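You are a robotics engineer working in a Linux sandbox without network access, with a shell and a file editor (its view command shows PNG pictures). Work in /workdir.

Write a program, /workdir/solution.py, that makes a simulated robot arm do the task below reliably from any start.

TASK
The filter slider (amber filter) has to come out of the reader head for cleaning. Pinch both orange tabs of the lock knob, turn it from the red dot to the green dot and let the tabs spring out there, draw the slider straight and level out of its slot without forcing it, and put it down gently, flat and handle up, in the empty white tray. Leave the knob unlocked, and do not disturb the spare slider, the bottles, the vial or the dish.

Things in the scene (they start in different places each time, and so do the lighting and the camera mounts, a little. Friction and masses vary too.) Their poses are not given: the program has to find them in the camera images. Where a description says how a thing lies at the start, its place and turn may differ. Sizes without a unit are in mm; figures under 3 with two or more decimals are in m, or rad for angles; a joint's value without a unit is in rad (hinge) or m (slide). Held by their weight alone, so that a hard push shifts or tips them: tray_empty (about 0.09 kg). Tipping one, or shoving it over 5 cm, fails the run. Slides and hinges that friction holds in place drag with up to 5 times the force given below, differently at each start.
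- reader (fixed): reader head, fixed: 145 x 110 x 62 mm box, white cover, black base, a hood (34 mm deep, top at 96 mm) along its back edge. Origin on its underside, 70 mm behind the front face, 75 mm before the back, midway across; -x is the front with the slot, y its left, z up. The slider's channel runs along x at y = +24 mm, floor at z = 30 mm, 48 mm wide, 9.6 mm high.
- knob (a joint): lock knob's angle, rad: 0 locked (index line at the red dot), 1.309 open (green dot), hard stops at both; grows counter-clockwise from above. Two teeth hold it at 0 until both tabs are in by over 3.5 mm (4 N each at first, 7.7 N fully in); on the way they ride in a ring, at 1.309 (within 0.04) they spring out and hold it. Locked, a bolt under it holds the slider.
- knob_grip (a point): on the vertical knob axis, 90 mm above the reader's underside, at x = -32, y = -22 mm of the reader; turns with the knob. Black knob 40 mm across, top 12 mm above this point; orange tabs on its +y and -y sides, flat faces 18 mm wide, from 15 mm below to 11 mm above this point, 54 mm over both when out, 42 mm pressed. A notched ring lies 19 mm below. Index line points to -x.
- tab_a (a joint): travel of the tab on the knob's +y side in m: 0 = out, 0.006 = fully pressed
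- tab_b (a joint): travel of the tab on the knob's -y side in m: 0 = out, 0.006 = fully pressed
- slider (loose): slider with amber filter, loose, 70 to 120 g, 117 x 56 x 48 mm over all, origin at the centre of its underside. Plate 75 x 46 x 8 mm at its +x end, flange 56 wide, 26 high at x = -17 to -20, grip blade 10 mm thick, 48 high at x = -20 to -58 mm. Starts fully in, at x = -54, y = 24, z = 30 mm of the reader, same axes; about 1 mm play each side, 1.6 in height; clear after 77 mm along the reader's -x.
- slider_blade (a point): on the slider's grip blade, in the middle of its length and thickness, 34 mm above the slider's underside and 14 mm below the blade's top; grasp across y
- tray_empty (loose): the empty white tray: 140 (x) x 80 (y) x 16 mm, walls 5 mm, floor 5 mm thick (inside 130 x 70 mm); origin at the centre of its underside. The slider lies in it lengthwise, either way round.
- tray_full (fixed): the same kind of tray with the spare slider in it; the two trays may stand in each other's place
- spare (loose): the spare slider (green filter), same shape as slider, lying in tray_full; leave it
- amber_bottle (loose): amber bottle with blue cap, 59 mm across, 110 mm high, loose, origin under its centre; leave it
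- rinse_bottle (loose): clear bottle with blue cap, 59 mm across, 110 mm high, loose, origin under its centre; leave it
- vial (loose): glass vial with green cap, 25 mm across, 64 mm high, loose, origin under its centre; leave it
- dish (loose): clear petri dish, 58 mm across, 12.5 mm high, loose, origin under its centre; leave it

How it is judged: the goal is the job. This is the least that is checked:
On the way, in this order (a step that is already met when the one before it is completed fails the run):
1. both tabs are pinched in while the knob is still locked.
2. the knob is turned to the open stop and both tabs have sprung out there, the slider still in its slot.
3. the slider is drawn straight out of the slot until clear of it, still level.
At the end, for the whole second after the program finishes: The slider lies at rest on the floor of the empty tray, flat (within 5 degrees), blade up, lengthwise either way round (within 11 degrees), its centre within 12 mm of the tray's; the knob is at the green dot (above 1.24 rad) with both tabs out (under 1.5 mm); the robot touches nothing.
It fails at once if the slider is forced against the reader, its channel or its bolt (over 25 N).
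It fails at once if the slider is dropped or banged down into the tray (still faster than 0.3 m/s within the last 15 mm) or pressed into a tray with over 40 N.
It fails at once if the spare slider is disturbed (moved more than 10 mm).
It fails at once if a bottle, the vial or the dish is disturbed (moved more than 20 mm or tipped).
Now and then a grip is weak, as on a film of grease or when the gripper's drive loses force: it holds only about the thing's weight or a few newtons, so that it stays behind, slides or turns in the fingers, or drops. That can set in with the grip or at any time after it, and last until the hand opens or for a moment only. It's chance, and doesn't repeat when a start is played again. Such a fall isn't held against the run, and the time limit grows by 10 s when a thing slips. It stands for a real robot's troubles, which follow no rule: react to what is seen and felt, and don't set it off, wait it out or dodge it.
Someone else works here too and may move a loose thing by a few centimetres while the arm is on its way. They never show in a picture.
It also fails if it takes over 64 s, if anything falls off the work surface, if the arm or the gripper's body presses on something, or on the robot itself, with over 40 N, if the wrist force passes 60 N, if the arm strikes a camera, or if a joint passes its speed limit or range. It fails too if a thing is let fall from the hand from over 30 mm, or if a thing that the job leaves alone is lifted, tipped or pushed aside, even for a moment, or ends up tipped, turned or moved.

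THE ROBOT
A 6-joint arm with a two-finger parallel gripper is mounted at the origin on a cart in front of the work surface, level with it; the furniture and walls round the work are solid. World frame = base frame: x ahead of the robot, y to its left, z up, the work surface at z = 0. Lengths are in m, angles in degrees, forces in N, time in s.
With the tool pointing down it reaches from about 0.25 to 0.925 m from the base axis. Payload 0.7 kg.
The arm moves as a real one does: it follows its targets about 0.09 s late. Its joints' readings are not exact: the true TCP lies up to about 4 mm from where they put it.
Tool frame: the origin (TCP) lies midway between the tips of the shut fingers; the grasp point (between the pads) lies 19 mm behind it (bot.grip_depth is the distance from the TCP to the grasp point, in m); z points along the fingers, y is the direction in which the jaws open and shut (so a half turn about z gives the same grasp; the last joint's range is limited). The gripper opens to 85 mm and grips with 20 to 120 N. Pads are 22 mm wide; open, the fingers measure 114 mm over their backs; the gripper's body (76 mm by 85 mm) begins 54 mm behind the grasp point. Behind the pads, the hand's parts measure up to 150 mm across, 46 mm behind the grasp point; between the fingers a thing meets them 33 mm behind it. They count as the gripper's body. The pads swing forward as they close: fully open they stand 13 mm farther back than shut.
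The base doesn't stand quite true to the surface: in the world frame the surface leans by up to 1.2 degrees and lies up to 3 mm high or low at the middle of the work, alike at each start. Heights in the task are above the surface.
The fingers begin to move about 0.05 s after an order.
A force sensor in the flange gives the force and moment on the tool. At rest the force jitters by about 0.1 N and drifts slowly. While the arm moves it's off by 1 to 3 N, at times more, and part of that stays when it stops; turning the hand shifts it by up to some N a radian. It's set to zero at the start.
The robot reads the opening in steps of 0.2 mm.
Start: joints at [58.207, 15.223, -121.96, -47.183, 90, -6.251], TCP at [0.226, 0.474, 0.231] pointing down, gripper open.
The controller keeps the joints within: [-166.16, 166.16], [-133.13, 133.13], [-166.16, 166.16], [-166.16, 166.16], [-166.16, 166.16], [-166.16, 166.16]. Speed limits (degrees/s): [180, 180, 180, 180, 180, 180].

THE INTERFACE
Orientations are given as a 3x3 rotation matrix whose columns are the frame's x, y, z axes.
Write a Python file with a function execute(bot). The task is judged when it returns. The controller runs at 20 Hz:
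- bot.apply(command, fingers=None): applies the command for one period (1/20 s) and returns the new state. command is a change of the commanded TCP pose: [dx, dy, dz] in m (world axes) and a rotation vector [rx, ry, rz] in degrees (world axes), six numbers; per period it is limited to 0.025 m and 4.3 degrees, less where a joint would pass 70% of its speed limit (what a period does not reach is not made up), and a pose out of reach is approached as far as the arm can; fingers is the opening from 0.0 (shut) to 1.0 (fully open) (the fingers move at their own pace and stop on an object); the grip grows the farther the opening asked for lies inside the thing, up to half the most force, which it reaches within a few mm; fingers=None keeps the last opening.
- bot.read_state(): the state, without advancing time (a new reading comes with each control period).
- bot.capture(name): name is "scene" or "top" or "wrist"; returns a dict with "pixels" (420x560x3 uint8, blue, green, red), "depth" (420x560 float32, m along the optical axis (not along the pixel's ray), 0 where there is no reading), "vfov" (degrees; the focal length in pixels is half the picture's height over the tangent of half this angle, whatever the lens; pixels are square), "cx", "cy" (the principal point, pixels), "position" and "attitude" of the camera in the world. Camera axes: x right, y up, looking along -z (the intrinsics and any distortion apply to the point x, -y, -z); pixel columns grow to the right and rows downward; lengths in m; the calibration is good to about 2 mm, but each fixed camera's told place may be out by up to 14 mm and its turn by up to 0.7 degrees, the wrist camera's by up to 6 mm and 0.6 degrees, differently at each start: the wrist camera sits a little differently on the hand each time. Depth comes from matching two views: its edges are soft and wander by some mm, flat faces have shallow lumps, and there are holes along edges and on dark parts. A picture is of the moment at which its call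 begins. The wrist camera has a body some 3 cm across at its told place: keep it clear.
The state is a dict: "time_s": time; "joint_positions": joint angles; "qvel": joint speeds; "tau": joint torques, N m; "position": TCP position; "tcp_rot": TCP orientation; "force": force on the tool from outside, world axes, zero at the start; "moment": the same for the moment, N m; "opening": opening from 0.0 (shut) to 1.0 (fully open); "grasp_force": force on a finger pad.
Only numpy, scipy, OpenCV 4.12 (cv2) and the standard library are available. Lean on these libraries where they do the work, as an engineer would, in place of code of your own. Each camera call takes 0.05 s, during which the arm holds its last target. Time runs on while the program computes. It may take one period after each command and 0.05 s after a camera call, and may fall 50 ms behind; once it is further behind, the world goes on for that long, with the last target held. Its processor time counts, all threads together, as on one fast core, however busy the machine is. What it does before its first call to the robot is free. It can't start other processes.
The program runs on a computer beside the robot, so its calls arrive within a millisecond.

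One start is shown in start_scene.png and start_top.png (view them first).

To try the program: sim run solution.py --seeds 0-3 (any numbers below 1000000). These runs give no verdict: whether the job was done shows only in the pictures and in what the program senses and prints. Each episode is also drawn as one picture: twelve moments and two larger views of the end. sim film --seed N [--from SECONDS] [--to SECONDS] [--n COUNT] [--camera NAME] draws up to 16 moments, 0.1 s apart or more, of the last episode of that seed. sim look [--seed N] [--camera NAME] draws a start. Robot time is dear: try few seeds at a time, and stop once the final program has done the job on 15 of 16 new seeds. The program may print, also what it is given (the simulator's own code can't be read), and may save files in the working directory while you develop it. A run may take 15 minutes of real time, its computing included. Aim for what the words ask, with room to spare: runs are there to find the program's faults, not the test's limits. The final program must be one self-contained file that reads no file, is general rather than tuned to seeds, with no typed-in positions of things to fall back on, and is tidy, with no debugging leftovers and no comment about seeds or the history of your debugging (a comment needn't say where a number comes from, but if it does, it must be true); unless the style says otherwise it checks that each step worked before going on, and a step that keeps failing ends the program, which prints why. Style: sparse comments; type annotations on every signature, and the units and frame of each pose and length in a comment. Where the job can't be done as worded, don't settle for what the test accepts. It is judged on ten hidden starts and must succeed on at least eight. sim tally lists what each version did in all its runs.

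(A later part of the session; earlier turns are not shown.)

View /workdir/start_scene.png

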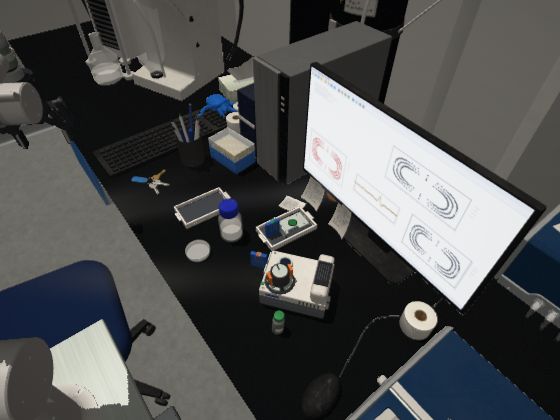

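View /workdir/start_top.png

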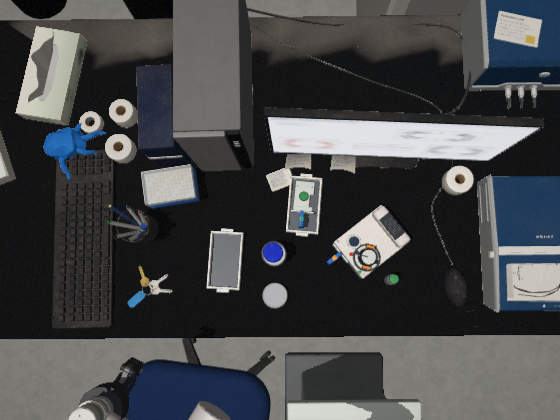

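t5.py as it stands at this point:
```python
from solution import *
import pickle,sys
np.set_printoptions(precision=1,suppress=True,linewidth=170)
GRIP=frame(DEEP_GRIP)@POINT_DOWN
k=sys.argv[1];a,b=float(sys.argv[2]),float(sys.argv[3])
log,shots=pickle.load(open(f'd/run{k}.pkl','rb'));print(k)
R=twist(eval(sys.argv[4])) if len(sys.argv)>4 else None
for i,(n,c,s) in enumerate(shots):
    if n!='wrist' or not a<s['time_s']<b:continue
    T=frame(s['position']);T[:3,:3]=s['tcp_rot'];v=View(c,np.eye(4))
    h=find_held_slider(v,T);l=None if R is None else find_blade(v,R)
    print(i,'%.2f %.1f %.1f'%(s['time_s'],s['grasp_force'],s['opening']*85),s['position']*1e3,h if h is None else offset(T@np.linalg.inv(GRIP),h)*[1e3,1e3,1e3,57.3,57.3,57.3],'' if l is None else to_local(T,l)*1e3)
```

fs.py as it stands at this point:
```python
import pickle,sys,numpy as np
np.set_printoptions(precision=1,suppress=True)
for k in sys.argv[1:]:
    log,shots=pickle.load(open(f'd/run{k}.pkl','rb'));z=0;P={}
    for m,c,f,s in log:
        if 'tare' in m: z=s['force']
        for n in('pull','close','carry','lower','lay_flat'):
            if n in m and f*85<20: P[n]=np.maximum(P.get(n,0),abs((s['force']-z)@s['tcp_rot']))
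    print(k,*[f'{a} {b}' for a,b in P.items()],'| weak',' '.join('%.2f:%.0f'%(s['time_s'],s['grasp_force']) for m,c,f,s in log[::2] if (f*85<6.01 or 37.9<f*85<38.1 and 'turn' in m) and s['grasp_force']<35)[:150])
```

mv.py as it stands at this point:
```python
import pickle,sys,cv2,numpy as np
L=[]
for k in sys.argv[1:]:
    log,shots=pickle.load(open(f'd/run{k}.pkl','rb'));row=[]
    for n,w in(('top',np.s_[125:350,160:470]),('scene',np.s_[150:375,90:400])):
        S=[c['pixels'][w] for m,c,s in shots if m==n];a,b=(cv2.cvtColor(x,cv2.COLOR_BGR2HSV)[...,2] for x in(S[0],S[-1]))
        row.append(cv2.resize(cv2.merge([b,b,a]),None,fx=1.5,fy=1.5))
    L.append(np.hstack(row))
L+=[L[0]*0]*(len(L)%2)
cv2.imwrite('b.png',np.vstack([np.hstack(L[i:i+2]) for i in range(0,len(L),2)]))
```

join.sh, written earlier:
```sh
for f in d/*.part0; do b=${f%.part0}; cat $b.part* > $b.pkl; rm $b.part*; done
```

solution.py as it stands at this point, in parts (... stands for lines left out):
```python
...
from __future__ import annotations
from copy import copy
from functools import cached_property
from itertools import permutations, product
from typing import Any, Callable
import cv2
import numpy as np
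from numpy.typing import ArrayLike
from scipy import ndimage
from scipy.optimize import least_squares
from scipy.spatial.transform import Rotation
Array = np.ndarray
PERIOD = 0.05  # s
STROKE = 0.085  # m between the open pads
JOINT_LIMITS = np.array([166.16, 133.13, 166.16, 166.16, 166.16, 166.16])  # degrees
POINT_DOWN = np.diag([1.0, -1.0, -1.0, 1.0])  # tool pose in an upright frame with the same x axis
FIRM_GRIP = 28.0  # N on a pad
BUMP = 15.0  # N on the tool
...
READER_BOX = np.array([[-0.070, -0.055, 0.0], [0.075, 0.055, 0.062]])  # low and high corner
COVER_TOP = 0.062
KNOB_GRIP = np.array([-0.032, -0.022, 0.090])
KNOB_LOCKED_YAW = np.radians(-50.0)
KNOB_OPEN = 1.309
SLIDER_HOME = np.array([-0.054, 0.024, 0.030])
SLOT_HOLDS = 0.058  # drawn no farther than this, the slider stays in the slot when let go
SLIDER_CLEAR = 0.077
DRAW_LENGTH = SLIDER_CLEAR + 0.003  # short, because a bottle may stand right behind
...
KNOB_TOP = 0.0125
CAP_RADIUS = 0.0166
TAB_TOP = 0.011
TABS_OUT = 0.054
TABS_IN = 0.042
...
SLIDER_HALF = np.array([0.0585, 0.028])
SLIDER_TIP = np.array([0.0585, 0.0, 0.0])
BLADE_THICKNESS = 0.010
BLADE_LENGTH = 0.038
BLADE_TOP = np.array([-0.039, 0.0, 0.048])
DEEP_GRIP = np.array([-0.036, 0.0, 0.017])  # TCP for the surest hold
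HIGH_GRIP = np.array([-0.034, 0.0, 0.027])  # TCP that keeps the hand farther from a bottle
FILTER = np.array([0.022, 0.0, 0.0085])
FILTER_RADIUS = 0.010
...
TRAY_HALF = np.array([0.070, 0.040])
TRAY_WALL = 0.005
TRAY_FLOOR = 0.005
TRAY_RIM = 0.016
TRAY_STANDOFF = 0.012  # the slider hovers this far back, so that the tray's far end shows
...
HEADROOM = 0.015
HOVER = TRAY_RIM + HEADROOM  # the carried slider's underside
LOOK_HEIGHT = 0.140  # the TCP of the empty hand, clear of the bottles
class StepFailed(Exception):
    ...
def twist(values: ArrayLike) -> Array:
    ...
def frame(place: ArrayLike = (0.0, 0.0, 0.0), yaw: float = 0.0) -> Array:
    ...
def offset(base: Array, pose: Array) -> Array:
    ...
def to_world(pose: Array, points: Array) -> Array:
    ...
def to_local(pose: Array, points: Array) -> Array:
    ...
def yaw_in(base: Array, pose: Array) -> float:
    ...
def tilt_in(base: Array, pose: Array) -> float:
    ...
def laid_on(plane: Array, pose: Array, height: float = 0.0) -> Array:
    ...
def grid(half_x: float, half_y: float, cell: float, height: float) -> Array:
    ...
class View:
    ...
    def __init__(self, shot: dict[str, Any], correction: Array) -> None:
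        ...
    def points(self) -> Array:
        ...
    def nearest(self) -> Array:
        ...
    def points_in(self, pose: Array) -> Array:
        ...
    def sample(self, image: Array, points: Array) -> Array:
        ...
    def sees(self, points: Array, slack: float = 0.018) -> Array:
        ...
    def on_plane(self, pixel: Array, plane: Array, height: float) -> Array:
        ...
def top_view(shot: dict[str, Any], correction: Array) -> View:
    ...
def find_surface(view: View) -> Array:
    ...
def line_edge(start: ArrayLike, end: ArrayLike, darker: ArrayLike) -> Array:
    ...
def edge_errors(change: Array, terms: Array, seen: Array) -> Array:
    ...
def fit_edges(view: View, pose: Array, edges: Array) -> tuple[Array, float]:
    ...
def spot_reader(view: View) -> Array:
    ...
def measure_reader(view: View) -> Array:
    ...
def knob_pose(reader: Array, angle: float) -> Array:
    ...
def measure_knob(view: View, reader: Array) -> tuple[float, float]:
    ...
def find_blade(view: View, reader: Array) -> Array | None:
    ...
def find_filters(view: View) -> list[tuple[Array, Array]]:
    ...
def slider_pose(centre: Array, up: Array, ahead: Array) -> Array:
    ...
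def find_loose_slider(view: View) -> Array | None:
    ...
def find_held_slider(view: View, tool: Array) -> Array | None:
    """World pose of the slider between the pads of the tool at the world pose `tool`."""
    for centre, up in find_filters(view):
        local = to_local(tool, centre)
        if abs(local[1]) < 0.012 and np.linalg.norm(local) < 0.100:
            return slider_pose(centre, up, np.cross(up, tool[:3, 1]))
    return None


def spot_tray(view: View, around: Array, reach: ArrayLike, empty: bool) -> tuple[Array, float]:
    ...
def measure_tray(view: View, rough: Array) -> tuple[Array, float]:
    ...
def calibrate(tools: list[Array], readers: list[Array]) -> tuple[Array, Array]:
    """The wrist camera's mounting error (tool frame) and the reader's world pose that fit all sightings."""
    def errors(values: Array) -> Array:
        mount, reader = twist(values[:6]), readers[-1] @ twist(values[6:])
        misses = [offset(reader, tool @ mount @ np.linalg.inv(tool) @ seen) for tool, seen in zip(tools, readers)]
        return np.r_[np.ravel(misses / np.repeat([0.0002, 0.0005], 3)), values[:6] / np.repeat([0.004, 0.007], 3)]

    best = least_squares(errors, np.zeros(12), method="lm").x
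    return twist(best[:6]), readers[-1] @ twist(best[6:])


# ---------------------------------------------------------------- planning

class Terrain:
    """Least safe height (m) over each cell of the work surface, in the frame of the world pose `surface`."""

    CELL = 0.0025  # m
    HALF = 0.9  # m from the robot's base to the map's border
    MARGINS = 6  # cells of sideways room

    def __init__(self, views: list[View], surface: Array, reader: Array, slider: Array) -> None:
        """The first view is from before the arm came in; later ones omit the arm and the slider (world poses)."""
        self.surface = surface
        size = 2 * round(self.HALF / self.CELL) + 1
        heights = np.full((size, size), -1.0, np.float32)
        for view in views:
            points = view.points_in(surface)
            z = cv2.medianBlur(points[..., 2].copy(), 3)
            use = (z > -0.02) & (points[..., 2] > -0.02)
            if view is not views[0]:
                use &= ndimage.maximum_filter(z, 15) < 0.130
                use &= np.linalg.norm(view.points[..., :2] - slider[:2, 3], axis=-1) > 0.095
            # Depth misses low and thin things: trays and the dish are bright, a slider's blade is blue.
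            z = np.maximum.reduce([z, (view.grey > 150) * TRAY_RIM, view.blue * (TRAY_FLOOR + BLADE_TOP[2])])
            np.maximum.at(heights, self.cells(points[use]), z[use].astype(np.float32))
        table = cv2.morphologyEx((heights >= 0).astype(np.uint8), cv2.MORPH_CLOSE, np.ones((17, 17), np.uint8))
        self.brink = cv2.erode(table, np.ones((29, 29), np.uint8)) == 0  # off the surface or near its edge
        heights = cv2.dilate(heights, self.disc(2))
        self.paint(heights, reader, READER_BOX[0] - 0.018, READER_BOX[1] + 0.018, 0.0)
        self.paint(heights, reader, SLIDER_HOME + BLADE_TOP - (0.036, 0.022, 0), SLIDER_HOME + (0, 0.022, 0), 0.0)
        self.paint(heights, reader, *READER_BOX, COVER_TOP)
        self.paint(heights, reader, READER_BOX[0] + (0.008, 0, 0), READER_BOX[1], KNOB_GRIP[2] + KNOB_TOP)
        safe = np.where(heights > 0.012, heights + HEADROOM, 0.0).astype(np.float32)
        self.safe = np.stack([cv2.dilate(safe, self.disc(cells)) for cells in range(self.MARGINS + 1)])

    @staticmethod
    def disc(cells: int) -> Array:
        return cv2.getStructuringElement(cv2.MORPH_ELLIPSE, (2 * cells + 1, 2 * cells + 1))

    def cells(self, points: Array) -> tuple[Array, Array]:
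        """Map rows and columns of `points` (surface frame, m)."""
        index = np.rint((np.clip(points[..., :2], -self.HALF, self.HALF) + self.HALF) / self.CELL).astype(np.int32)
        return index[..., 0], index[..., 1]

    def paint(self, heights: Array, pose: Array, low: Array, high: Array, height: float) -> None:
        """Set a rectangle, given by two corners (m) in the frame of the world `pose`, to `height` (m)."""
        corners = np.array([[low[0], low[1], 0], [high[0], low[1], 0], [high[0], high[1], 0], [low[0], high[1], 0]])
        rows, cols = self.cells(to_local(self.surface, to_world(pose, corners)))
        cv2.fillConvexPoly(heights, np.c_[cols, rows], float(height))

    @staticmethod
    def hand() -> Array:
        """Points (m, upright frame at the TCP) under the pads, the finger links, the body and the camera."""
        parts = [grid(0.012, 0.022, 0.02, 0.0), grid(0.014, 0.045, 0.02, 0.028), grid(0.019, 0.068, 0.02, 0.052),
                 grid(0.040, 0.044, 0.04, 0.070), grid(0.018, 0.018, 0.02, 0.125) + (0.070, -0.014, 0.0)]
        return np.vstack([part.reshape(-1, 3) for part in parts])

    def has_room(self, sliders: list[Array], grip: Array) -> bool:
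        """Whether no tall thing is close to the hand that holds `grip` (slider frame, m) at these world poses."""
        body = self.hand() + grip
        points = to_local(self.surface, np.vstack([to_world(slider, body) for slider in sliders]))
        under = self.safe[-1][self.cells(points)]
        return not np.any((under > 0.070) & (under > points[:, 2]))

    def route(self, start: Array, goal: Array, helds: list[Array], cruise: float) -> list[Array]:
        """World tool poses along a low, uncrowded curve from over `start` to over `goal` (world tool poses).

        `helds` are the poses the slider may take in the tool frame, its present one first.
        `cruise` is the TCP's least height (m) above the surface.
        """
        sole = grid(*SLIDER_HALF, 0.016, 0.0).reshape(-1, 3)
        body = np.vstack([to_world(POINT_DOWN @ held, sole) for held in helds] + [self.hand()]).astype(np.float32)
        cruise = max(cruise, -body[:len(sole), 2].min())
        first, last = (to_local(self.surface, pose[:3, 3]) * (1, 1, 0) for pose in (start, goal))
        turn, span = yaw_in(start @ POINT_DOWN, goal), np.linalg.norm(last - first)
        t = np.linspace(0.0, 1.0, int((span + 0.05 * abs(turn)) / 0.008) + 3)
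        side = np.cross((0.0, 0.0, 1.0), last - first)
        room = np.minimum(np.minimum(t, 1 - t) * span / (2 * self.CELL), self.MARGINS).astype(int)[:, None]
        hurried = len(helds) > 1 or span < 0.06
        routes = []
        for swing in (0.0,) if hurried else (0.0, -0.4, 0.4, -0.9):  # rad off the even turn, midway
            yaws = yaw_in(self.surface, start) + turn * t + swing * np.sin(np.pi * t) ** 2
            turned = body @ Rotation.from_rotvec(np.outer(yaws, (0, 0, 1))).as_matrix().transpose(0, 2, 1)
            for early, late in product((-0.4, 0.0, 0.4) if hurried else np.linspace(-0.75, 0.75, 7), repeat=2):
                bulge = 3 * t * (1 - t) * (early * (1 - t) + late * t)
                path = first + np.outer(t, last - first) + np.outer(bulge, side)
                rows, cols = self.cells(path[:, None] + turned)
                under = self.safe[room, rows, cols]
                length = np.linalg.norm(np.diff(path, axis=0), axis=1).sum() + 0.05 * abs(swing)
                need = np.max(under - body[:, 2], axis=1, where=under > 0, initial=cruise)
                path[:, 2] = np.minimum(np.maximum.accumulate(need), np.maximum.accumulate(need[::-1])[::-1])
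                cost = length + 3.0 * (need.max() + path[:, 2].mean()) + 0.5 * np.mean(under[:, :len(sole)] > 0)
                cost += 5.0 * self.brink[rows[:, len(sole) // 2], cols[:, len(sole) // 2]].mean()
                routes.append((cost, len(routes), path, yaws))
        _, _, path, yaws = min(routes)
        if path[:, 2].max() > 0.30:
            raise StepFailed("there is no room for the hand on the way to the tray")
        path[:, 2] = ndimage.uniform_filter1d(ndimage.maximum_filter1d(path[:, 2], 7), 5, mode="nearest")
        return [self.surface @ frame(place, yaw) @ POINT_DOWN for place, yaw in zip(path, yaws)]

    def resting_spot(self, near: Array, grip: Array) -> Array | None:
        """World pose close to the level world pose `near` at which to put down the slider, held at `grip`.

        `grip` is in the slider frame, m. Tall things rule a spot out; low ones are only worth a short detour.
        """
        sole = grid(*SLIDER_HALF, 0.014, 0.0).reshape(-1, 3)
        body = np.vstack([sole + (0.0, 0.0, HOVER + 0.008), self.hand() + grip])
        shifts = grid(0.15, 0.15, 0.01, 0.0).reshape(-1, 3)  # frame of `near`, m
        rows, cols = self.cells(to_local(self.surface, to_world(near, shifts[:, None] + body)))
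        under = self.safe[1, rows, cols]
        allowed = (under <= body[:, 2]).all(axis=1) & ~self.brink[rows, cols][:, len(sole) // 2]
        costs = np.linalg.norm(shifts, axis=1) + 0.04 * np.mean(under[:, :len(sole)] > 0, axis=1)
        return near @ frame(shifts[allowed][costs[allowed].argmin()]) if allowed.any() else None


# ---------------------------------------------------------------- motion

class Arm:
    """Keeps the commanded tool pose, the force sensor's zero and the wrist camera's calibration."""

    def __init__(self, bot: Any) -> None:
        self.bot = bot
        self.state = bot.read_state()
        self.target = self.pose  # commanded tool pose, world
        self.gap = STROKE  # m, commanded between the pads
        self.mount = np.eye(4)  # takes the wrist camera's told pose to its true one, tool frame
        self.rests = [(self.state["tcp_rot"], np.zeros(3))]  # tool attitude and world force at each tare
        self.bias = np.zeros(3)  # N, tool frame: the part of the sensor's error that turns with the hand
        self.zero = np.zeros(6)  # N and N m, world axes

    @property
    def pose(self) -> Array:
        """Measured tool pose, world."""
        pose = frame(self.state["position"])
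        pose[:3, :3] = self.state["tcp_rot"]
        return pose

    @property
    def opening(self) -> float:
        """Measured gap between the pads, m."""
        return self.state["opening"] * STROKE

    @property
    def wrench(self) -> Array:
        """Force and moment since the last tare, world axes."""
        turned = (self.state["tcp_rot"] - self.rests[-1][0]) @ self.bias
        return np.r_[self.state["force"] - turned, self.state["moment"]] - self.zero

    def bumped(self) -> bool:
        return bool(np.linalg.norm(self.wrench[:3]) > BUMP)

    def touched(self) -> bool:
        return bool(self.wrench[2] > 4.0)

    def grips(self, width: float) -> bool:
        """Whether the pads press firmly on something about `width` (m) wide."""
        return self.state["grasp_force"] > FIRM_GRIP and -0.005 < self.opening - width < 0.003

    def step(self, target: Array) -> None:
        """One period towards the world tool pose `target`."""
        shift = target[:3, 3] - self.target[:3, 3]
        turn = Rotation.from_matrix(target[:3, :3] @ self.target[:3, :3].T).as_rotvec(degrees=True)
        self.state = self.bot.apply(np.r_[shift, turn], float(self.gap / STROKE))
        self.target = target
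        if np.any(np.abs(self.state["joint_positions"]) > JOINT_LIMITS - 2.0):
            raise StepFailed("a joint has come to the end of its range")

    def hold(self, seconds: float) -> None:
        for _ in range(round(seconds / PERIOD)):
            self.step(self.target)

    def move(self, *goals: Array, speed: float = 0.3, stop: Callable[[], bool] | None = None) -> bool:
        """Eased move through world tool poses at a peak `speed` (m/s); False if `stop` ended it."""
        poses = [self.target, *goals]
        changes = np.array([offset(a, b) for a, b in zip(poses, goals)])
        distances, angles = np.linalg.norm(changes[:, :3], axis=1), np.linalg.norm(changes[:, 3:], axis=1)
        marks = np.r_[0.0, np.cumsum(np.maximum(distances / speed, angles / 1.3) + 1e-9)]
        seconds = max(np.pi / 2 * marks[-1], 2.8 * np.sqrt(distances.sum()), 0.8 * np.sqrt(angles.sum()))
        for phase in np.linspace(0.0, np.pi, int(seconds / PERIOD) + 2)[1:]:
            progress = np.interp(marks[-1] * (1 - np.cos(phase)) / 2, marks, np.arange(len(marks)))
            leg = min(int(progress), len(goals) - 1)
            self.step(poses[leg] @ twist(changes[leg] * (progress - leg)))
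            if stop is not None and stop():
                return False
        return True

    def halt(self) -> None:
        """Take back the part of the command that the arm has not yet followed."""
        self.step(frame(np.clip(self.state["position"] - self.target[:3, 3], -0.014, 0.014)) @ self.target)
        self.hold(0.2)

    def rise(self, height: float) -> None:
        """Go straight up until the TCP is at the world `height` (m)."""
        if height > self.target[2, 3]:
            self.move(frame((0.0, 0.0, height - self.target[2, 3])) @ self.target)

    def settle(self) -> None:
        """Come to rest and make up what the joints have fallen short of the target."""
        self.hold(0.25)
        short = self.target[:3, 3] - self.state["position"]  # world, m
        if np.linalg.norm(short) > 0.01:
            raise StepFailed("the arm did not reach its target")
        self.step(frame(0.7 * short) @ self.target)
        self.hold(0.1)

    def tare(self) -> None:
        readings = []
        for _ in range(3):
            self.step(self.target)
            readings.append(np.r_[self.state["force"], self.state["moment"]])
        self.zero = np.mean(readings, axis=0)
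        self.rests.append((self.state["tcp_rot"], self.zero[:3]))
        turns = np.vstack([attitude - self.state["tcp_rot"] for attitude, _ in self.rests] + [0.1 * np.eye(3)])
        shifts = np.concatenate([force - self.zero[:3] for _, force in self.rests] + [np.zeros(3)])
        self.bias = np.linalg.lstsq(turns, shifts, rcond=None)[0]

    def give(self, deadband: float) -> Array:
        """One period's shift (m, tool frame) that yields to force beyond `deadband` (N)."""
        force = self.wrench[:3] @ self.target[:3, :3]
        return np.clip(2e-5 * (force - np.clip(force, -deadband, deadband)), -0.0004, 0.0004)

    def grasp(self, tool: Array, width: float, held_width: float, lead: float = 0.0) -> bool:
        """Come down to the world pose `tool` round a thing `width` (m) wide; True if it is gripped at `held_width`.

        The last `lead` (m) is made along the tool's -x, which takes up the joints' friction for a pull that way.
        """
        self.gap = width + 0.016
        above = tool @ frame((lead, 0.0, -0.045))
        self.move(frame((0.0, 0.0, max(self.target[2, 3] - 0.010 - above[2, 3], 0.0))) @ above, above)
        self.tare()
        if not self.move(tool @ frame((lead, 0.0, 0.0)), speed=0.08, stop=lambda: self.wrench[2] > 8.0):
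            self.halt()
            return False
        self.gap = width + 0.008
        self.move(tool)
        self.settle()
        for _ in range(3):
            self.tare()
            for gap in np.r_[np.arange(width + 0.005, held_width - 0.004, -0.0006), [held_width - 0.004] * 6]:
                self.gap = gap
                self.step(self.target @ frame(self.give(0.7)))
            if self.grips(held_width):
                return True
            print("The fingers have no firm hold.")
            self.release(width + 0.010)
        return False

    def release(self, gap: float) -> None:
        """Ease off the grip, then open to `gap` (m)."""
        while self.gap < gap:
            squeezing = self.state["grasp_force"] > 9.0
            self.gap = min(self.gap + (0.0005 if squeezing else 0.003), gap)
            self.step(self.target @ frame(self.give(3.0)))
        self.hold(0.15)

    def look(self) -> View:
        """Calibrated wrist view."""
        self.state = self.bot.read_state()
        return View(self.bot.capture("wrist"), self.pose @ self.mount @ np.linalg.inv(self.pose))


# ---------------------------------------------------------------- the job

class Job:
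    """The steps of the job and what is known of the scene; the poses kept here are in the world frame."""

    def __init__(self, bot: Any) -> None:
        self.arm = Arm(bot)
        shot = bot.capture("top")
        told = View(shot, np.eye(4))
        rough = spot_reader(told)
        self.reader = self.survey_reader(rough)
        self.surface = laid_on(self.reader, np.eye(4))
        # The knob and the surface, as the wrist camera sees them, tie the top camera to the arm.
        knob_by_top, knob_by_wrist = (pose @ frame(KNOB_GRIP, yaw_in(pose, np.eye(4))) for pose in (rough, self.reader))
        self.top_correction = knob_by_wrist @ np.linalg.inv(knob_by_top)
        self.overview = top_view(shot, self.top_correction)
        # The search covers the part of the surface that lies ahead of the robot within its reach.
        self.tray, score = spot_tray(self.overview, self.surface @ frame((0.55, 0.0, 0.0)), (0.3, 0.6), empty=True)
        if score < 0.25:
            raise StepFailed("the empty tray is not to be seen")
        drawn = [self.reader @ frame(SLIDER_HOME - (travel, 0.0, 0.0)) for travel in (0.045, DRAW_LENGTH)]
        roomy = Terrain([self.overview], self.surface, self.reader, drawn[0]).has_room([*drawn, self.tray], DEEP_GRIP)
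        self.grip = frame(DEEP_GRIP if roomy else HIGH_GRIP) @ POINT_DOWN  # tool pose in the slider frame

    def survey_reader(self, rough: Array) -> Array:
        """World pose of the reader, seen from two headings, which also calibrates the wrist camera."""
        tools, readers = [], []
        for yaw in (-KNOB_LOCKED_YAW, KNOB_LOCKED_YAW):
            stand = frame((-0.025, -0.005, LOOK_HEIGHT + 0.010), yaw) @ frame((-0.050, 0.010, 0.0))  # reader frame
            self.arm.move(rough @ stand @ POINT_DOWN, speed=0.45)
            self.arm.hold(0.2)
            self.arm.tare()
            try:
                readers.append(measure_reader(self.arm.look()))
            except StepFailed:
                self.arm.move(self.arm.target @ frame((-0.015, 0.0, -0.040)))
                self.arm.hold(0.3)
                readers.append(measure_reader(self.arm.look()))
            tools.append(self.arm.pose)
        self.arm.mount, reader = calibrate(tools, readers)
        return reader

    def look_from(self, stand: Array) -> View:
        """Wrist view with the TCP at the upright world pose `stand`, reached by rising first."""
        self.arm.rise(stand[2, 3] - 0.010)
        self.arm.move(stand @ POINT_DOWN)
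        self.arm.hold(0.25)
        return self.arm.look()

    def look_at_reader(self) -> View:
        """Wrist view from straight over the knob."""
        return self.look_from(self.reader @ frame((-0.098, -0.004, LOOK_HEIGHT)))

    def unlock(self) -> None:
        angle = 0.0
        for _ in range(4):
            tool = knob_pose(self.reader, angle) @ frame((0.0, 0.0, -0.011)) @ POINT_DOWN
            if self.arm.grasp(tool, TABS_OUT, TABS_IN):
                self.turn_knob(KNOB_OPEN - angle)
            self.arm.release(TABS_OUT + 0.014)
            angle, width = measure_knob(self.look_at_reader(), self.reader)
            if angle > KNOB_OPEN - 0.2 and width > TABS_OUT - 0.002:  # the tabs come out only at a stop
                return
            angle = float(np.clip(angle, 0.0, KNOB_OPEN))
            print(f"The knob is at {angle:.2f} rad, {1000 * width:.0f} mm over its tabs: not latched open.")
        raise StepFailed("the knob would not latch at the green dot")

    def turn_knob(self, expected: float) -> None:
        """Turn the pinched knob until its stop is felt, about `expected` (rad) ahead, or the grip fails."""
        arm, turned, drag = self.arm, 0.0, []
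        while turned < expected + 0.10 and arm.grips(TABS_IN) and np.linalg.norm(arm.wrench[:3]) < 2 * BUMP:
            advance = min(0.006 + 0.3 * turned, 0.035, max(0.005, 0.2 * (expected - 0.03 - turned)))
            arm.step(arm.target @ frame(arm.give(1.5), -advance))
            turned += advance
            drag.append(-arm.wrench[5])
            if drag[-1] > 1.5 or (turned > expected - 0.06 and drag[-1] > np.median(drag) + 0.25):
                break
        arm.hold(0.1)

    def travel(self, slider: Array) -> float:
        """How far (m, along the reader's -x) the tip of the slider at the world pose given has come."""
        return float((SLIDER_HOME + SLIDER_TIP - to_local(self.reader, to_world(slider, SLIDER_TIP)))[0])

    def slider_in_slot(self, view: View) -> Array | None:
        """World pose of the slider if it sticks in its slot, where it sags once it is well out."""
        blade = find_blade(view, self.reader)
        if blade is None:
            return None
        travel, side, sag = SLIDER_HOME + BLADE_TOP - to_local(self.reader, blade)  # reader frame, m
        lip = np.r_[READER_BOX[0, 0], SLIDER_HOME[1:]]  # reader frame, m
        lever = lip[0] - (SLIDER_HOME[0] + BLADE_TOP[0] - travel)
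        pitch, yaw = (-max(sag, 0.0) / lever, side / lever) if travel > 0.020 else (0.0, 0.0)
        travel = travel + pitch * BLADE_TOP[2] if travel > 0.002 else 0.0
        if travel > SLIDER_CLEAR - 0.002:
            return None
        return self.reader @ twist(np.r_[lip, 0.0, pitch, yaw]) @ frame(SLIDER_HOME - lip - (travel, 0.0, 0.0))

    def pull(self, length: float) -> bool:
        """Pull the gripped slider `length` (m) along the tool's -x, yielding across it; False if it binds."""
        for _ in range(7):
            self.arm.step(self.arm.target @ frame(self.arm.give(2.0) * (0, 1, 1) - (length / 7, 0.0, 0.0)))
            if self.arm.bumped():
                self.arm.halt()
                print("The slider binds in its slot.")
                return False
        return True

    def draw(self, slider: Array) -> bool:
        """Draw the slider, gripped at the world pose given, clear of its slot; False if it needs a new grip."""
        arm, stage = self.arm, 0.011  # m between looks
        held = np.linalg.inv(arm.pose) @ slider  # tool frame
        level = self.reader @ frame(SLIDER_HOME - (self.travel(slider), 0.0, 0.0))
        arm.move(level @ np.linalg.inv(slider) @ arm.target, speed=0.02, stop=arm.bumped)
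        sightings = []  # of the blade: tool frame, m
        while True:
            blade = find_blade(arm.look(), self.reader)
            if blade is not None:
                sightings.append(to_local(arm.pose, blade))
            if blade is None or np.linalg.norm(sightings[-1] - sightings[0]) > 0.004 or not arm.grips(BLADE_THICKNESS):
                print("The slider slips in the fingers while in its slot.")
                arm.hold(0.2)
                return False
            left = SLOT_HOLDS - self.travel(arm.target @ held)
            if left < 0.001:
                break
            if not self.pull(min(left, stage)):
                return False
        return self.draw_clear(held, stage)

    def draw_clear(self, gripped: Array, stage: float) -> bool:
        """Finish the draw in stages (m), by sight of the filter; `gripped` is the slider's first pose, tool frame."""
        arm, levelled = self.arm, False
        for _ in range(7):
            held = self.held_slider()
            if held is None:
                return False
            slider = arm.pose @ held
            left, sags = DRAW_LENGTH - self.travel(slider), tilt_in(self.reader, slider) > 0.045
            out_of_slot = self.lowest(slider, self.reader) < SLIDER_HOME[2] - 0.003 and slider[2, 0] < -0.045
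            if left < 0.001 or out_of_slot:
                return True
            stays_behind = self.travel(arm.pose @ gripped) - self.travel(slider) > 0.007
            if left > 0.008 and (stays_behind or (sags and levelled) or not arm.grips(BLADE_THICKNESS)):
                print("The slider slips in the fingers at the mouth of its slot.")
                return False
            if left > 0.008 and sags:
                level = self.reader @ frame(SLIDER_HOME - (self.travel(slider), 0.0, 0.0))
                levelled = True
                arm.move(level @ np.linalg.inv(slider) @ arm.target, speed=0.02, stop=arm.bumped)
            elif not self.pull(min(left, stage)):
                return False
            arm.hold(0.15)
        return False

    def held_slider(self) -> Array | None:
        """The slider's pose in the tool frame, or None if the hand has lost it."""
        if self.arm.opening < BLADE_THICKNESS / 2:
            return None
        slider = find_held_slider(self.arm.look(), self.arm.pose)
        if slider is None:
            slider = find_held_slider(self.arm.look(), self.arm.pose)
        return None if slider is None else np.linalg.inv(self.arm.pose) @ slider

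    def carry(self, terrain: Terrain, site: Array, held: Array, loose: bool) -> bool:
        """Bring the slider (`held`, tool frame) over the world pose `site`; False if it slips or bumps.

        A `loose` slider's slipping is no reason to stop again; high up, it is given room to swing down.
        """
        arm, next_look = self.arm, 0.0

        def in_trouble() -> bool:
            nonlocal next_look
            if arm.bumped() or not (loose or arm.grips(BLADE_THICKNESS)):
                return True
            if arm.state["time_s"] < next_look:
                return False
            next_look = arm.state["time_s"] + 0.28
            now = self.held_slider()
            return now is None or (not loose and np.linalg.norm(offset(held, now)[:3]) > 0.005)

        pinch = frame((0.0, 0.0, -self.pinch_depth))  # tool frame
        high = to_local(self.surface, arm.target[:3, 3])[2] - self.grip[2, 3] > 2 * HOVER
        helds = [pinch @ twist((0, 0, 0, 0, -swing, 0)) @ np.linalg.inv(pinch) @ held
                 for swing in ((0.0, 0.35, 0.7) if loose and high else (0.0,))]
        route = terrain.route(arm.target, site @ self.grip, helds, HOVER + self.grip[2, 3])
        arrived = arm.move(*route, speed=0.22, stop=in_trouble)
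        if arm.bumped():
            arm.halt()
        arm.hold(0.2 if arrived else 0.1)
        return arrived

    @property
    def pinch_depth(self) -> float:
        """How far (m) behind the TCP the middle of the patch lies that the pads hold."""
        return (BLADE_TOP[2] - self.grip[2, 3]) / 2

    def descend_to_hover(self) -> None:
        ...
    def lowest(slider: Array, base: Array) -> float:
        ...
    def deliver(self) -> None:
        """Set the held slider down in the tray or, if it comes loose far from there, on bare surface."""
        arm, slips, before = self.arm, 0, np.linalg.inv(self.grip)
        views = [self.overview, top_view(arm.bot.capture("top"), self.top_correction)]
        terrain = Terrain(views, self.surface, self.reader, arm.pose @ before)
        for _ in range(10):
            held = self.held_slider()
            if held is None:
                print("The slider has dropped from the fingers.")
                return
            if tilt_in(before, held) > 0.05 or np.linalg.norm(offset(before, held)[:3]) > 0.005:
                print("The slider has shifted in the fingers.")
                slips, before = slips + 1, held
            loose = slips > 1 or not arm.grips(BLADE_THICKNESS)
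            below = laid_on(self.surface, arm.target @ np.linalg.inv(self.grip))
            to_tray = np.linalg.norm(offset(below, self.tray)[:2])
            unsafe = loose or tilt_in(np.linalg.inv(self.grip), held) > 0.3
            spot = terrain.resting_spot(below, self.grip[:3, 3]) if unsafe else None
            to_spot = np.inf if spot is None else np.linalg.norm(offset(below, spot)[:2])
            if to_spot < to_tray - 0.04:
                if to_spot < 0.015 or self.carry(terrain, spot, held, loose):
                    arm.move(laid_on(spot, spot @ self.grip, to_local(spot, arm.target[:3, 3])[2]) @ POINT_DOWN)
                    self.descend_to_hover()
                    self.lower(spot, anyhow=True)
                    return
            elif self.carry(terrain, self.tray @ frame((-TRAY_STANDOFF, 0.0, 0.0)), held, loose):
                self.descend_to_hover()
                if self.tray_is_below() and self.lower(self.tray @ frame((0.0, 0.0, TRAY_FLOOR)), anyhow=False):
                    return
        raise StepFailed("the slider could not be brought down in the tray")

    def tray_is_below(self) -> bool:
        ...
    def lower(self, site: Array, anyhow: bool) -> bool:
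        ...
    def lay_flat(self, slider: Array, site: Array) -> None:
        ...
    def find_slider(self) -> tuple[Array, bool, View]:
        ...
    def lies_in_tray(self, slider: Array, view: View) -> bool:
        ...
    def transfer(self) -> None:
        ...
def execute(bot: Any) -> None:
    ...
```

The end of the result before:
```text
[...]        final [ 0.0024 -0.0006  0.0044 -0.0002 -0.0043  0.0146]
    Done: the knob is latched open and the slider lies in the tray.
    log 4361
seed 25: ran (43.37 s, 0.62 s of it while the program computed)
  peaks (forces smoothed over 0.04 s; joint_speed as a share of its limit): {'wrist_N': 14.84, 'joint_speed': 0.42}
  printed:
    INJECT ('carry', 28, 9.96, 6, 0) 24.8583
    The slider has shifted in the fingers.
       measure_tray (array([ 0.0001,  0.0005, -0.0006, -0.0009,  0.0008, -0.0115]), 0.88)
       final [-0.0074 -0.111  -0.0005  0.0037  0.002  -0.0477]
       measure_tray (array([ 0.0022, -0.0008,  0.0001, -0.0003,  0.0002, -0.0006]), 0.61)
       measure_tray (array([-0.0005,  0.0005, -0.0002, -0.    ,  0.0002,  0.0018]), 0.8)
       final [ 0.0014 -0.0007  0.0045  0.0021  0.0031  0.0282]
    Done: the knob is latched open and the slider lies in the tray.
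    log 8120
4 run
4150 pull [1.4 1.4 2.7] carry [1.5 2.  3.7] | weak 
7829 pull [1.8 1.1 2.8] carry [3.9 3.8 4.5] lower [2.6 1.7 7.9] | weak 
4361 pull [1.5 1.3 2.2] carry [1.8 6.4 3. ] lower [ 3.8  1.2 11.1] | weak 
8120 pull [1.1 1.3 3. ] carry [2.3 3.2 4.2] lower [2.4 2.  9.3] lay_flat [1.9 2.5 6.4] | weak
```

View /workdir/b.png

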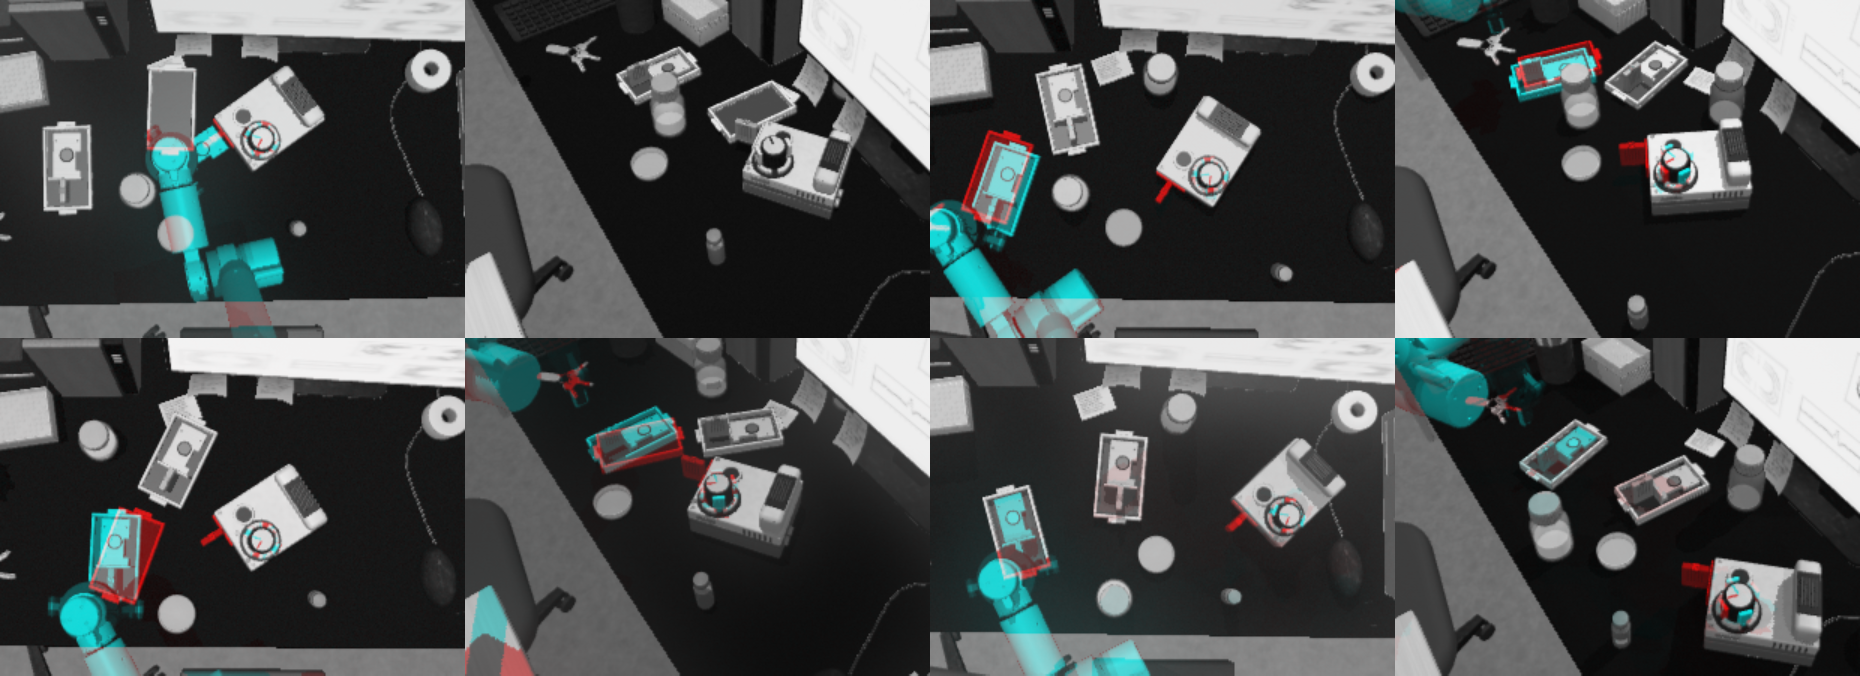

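```bash
cd /workdir; python3 t5.py 4150 23 27;python3 t5.py 4361 23.3 28; cat > t8.py <<'E'
from solution import *
import pickle,glob
for f in sorted(glob.glob('d/start*')):
    d=pickle.load(open(f,'rb'))
    v=top_view(d['top'],np.eye(4));r=spot_reader(View(d['top'],np.eye(4)));s=laid_on(r,np.eye(4))
    dr=r@frame(SLIDER_HOME-(.08,0,0));te=Terrain([v],s,r,dr);cs=te.resting_spot(laid_on(s,dr),HIGH_GRIP)
    print(f[7:-4],(offset(dr,cs)[:2]*100).round(),end=' ')
E
python3 t8.py
```

```text
4150
14 23.28 0.9 9.9 [523.4 163.1  60.1] [ -5.6   2.5 -22.5   0.4   5.9  -0. ] 
16 23.38 0.9 9.9 [523.4 163.2  60.1] [ -5.6   2.5 -22.6   0.4   5.9  -0. ] 
17 23.48 0.9 9.9 [523.4 163.2  60.1] [ -5.7   2.5 -22.6   0.4   5.9  -0. ] 
18 23.78 0.5 9.9 [522.4 163.   67.7] [-10.2   2.4 -26.8   0.3  12.1  -0. ] 
19 23.93 0.4 9.9 [522.1 162.9  76.3] [-16.    2.2 -30.9   0.3  18.1  -0.1] 
20 24.03 0.6 9.9 [522.  162.9  76.2] [-15.9   2.4 -30.9   0.5  18.1  -0.1] 
21 24.33 0.5 9.9 [522.5 163.   83.6] [-17.3   2.1 -36.1   0.3  20.6  -0.1] 
22 24.63 0.8 9.9 [523.3 163.1 115.6] [-32.7  -0.  -46.2  -1.2  36.4   0.4] 
23 24.93 0.0 9.9 [529.4 164.4 154.7] None 
24 24.98 0.0 9.9 [532.8 165.3 156.7] None 
25 25.13 0.0 9.9 [535.4 166.4 157.5] None 
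26 25.18 0.0 9.9 [535.2 166.5 156.8] None 
27 26.78 0.0 22.1 [509.4 192.5 142.9] None 
4361
18 23.45 58.4 8.9 [436.2 196.1  53.7] [-2.5 -1.9 -0.   0.5  0.2 -0. ] 
19 23.85 0.5 9.9 [424.7 241.5  55.2] [ -8.8  -1.8 -13.    0.6  10.   -0. ] 
20 23.95 0.9 9.9 [424.3 242.4  55.1] [ -8.5  -1.9 -12.8   0.5   9.6  -0. ] 
21 24.25 0.8 9.9 [423.6 242.1  68.1] [-14.8  -2.  -19.6   0.2  17.8  -0. ] 
22 24.55 1.4 9.9 [423.4 256.8  78.3] [-17.3  -1.9 -21.5   0.6  20.6  -0.1] 
23 24.85 0.4 9.9 [417.2 272.8  79.2] [-14.9  -2.  -24.5   0.3  17.3  -0. ] 
24 25.20 0.3 9.9 [410.  275.4  78.1] [-11.5  -2.  -28.4   0.2  12.1  -0. ] 
25 25.25 0.1 9.9 [409.9 275.4  78.1] [-10.3  -2.2 -31.5  -0.    8.9   0. ] 
26 25.30 0.0 9.9 [409.8 275.4  78.1] [ -7.6  -3.4 -43.8  -9.5  -4.3  -0.4] 
27 25.40 0.0 9.9 [409.6 275.4  78. ] [ -7.7  -0.9 -44.7 -11.2  -3.9  -0.4] 
28 25.70 0.0 9.9 [404.7 273.1  93.4] [ -3.1   4.1 -59.9 -10.3  -4.7  -0.4] 
29 26.00 0.0 9.9 [401.  276.9 104.6] [  0.2 -13.6 -70.3 -11.8  -1.2  -0.1] 
30 26.35 0.0 9.9 [399.  279.9 104.8] None 
31 26.40 0.0 9.9 [399.1 279.9 104.9] None 
32 26.45 0.0 9.9 [399.1 279.9 104.9] None 
33 26.71 0.0 9.9 [399.4 280.1 105.7] None 
34 26.76 0.0 9.9 [399.4 280.1 105.8] None 
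0 [0. 0.] 1 [0. 0.] 2 [0. 2.] 3 [ 0. -0.] 4 [0. 0.] 5 [-0. -4.] _0915 [-2. -5.] _0947 [-0.  0.] _1474 [3. 8.] _1806 [3. 7.] _2836 [0. 0.] _3310 [-3. -1.] _3441 [ 0. -3.] _3499 [4. 7.] _3834 [-7.  4.] _4150 [-0. -6.] _5444 [-0. -0.] _5560 [ 0. -0.] _5888 [-0.  3.] _6802 [ 0. -0.] _7650 [  3. -12.] _7829 [-0. -4.] _8120 [0. 0.] _8420 [0. 0.] _8670 [ 0. -0.] _9446 [1. 7.]
```

```bash
cd /workdir; python3 - <<'E'
s=open('solution.py').read()
def rep(a,b):
    global s
    assert s.count(a)==1,(s.count(a),a); s=s.replace(a,b)
def cut(a,b,new):
    global s
    i=s.index(a);j=s.index(b,i);s=s[:i]+new+s[j:]
cut("        parts = [grid","        return np.vstack([part",'''        parts = [grid(0.012, 0.022, 0.02, 0.0), grid(0.014, 0.045, 0.02, 0.030), grid(0.017, 0.056, 0.02, 0.055),
                 grid(0.019, 0.066, 0.02, 0.075), grid(0.040, 0.044, 0.04, 0.072),
                 grid(0.018, 0.018, 0.02, 0.125) + (0.070, -0.014, 0.0)]
''')
cut("    def resting_spot","# ------",'''    def resting_spot(self, near: Array, grip: Array, detour: float) -> Array | None:
        """World pose close to the level world pose `near` at which to put down the slider, held at `grip`.

        `grip` is in the slider frame, m. Tall things rule a spot out; to avoid low ones is worth `detour` (m).
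        """
        sole = grid(*SLIDER_HALF, 0.014, 0.0).reshape(-1, 3)
        body = np.vstack([sole + (0.0, 0.0, TRAY_RIM + 0.008), self.hand() + grip])
        shifts = grid(0.15, 0.15, 0.01, 0.0).reshape(-1, 3)  # frame of `near`, m
        rows, cols = self.cells(to_local(self.surface, to_world(near, shifts[:, None] + body)))
        under = self.safe[0, rows, cols]
        allowed = (under - HEADROOM <= body[:, 2]).all(axis=1)
        costs = np.linalg.norm(shifts, axis=1) + detour * np.mean(under[:, :len(sole)] > 0, axis=1)
        costs += 0.1 * self.brink[rows, cols][:, len(sole) // 2]
        return near @ frame(shifts[allowed][costs[allowed].argmin()]) if allowed.any() else None


''')
cut("            unsafe = loose","                    arm.move(laid_on(spot",'''            unsafe = loose or np.linalg.norm(to_world(self.grip @ held, FILTER) - FILTER) > 0.012
            spot = terrain.resting_spot(below, self.grip[:3, 3], 0.1 if self.high_up() else 0.0) if unsafe else None
            to_spot = np.inf if spot is None else np.linalg.norm(offset(below, spot)[:2])
            if to_spot < to_tray - 0.020:
                if to_spot < 0.025 or self.carry(terrain, spot, held, loose):
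''')
rep('''        high = to_local(self.surface, arm.target[:3, 3])[2] - self.grip[2, 3] > 2 * HOVER
''','')
rep("loose and high else","loose and self.high_up() else")
rep('''    @property
    def pinch_depth''','''    def high_up(self) -> bool:
        return bool(to_local(self.surface, self.arm.target[:3, 3])[2] - self.grip[2, 3] > 2 * HOVER)

    @property
    def pinch_depth''')
rep("np.linalg.norm(local) < 0.100","np.linalg.norm(local) < 0.090")
open('solution.py','w').write(s)
E
sed -i 's/,HIGH_GRIP)/,HIGH_GRIP,0)/' t8.py; python3 t8.py
mk(){ (cat solution.py dbg.py h.py; sed "s/CASES/$1/" inj.py) > dev.py; }
mk "{'4150':('draw_clear',14,9.955,9999,1),'4361':('carry',10,9.955,9999,0),'1806':('carry',3,9.95,9999,0)}"; sim run dev.py --seeds 19,0,18 | grep -v "calibrate\|drawn\|knob \["; sh join.sh; python3 fs.py 4150 4361 1806; python3 mv.py 4150 4361 1806
```

View /workdir/b.png

```text
0 [0. 0.] 1 [0. 0.] 2 [0. 0.] 3 [ 0. -0.] 4 [0. 0.] 5 [-0. -0.] _0915 [ 0. -3.] _0947 [-0.  0.] _1474 [0. 0.] _1806 [0. 5.] _2836 [0. 0.] _3310 [-1.  0.] _3441 [-1. -2.] _3499 [-1. -0.] _3834 [0. 0.] _4150 [-0. -1.] _5444 [-0. -0.] _5560 [ 0. -0.] _5888 [-0.  2.] _6802 [ 0. -0.] _7650 [ 0. -8.] _7829 [-0. -0.] _8120 [0. 0.] _8420 [0. 0.] _8670 [ 0. -0.] _9446 [0. 5.] seed 19: ran (41.98 s, 0.57 s of it while the program computed)
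  peaks (forces smoothed over 0.04 s; joint_speed as a share of its limit): {'wrist_N': 25.31, 'joint_speed': 0.7}
  printed:
    INJECT ('draw_clear', 14, 9.955, 9999, 1) 22.7917
    The slider has shifted in the fingers.
       measure_tray (array([ 0.001 , -0.0003, -0.0001, -0.0006,  0.0001,  0.0091]), 0.83)
       final [-0.0817 -0.042   0.01    0.3655 -0.2187 -1.2099]
       measure_tray (array([ 0.0018, -0.    ,  0.0005,  0.0003,  0.    , -0.0055]), 0.68)
       measure_tray (array([-0.0014, -0.    , -0.0005, -0.0001, -0.    ,  0.0036]), 0.81)
       final [ 0.0022  0.0006  0.0044 -0.0027  0.0001  0.0103]
    Done: the knob is latched open and the slider lies in the tray.
    log 4150
seed 0: ran (42.01 s, 0.61 s of it while the program computed)
  peaks (forces smoothed over 0.04 s; joint_speed as a share of its limit): {'wrist_N': 18.71, 'joint_speed': 0.43}
  printed:
    INJECT ('carry', 10, 9.955, 9999, 0) 23.6417
    The slider has shifted in the fingers.
       measure_tray (array([-0.006 , -0.0004, -0.0003, -0.001 , -0.0001,  0.034 ]), 0.55)
       final [ 0.017  -0.0495  0.0128  0.2667  0.0714 -0.5994]
       measure_tray (array([ 0.001 , -0.0004,  0.0007, -0.0001,  0.0003,  0.0003]), 0.78)
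       measure_tray (array([ 0.0001,  0.0006, -0.0007,  0.0001, -0.0002,  0.0021]), 0.77)
       final [ 0.0004 -0.0006  0.0045 -0.0007 -0.0008  0.0125]
    Done: the knob is latched open and the slider lies in the tray.
    log 4361
seed 18: stopped at 30.97 s: the arm or the gripper's body pressed on something with over 40 N (gripper body on rinse_bottle_c0) (30.97 s, 0.52 s of it while the program computed)
  peaks (forces smoothed over 0.04 s; joint_speed as a share of its limit): {'wrist_N': 41.58, 'joint_speed': 0.41}; upsets: ['tray_empty was moved 35 mm at 16.1 s']
  printed:
    INJECT ('carry', 3, 9.95, 9999, 0) 23.1917
    The slider has shifted in the fingers.
    The slider has dropped from the fingers.
       measure_tray (array([ 0.0314,  0.0136, -0.0002, -0.0007, -0.    ,  0.013 ]), 0.89)
       final [-0.1103 -0.1017 -0.0007 -0.0043 -0.0025 -1.1224]
       measure_tray (array([ 0.    ,  0.    , -0.    , -0.    , -0.    ,  0.0001]), 0.9)
       final [-0.11   -0.1016 -0.0006 -0.0001 -0.0011 -1.1333]
    log 1806
3 run
4150 pull [1.9 1.5 2.3] lower [ 6.7  4.1 12.5] carry [4.2 3.9 4.1] | weak 
4361 pull [1.5 1.3 2. ] carry [2.5 4.3 2.9] lower [ 2.4  1.8 10.2] | weak 
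1806 pull [1.1 1.1 2.6] carry [1.2 1.  3.8] | weak
```

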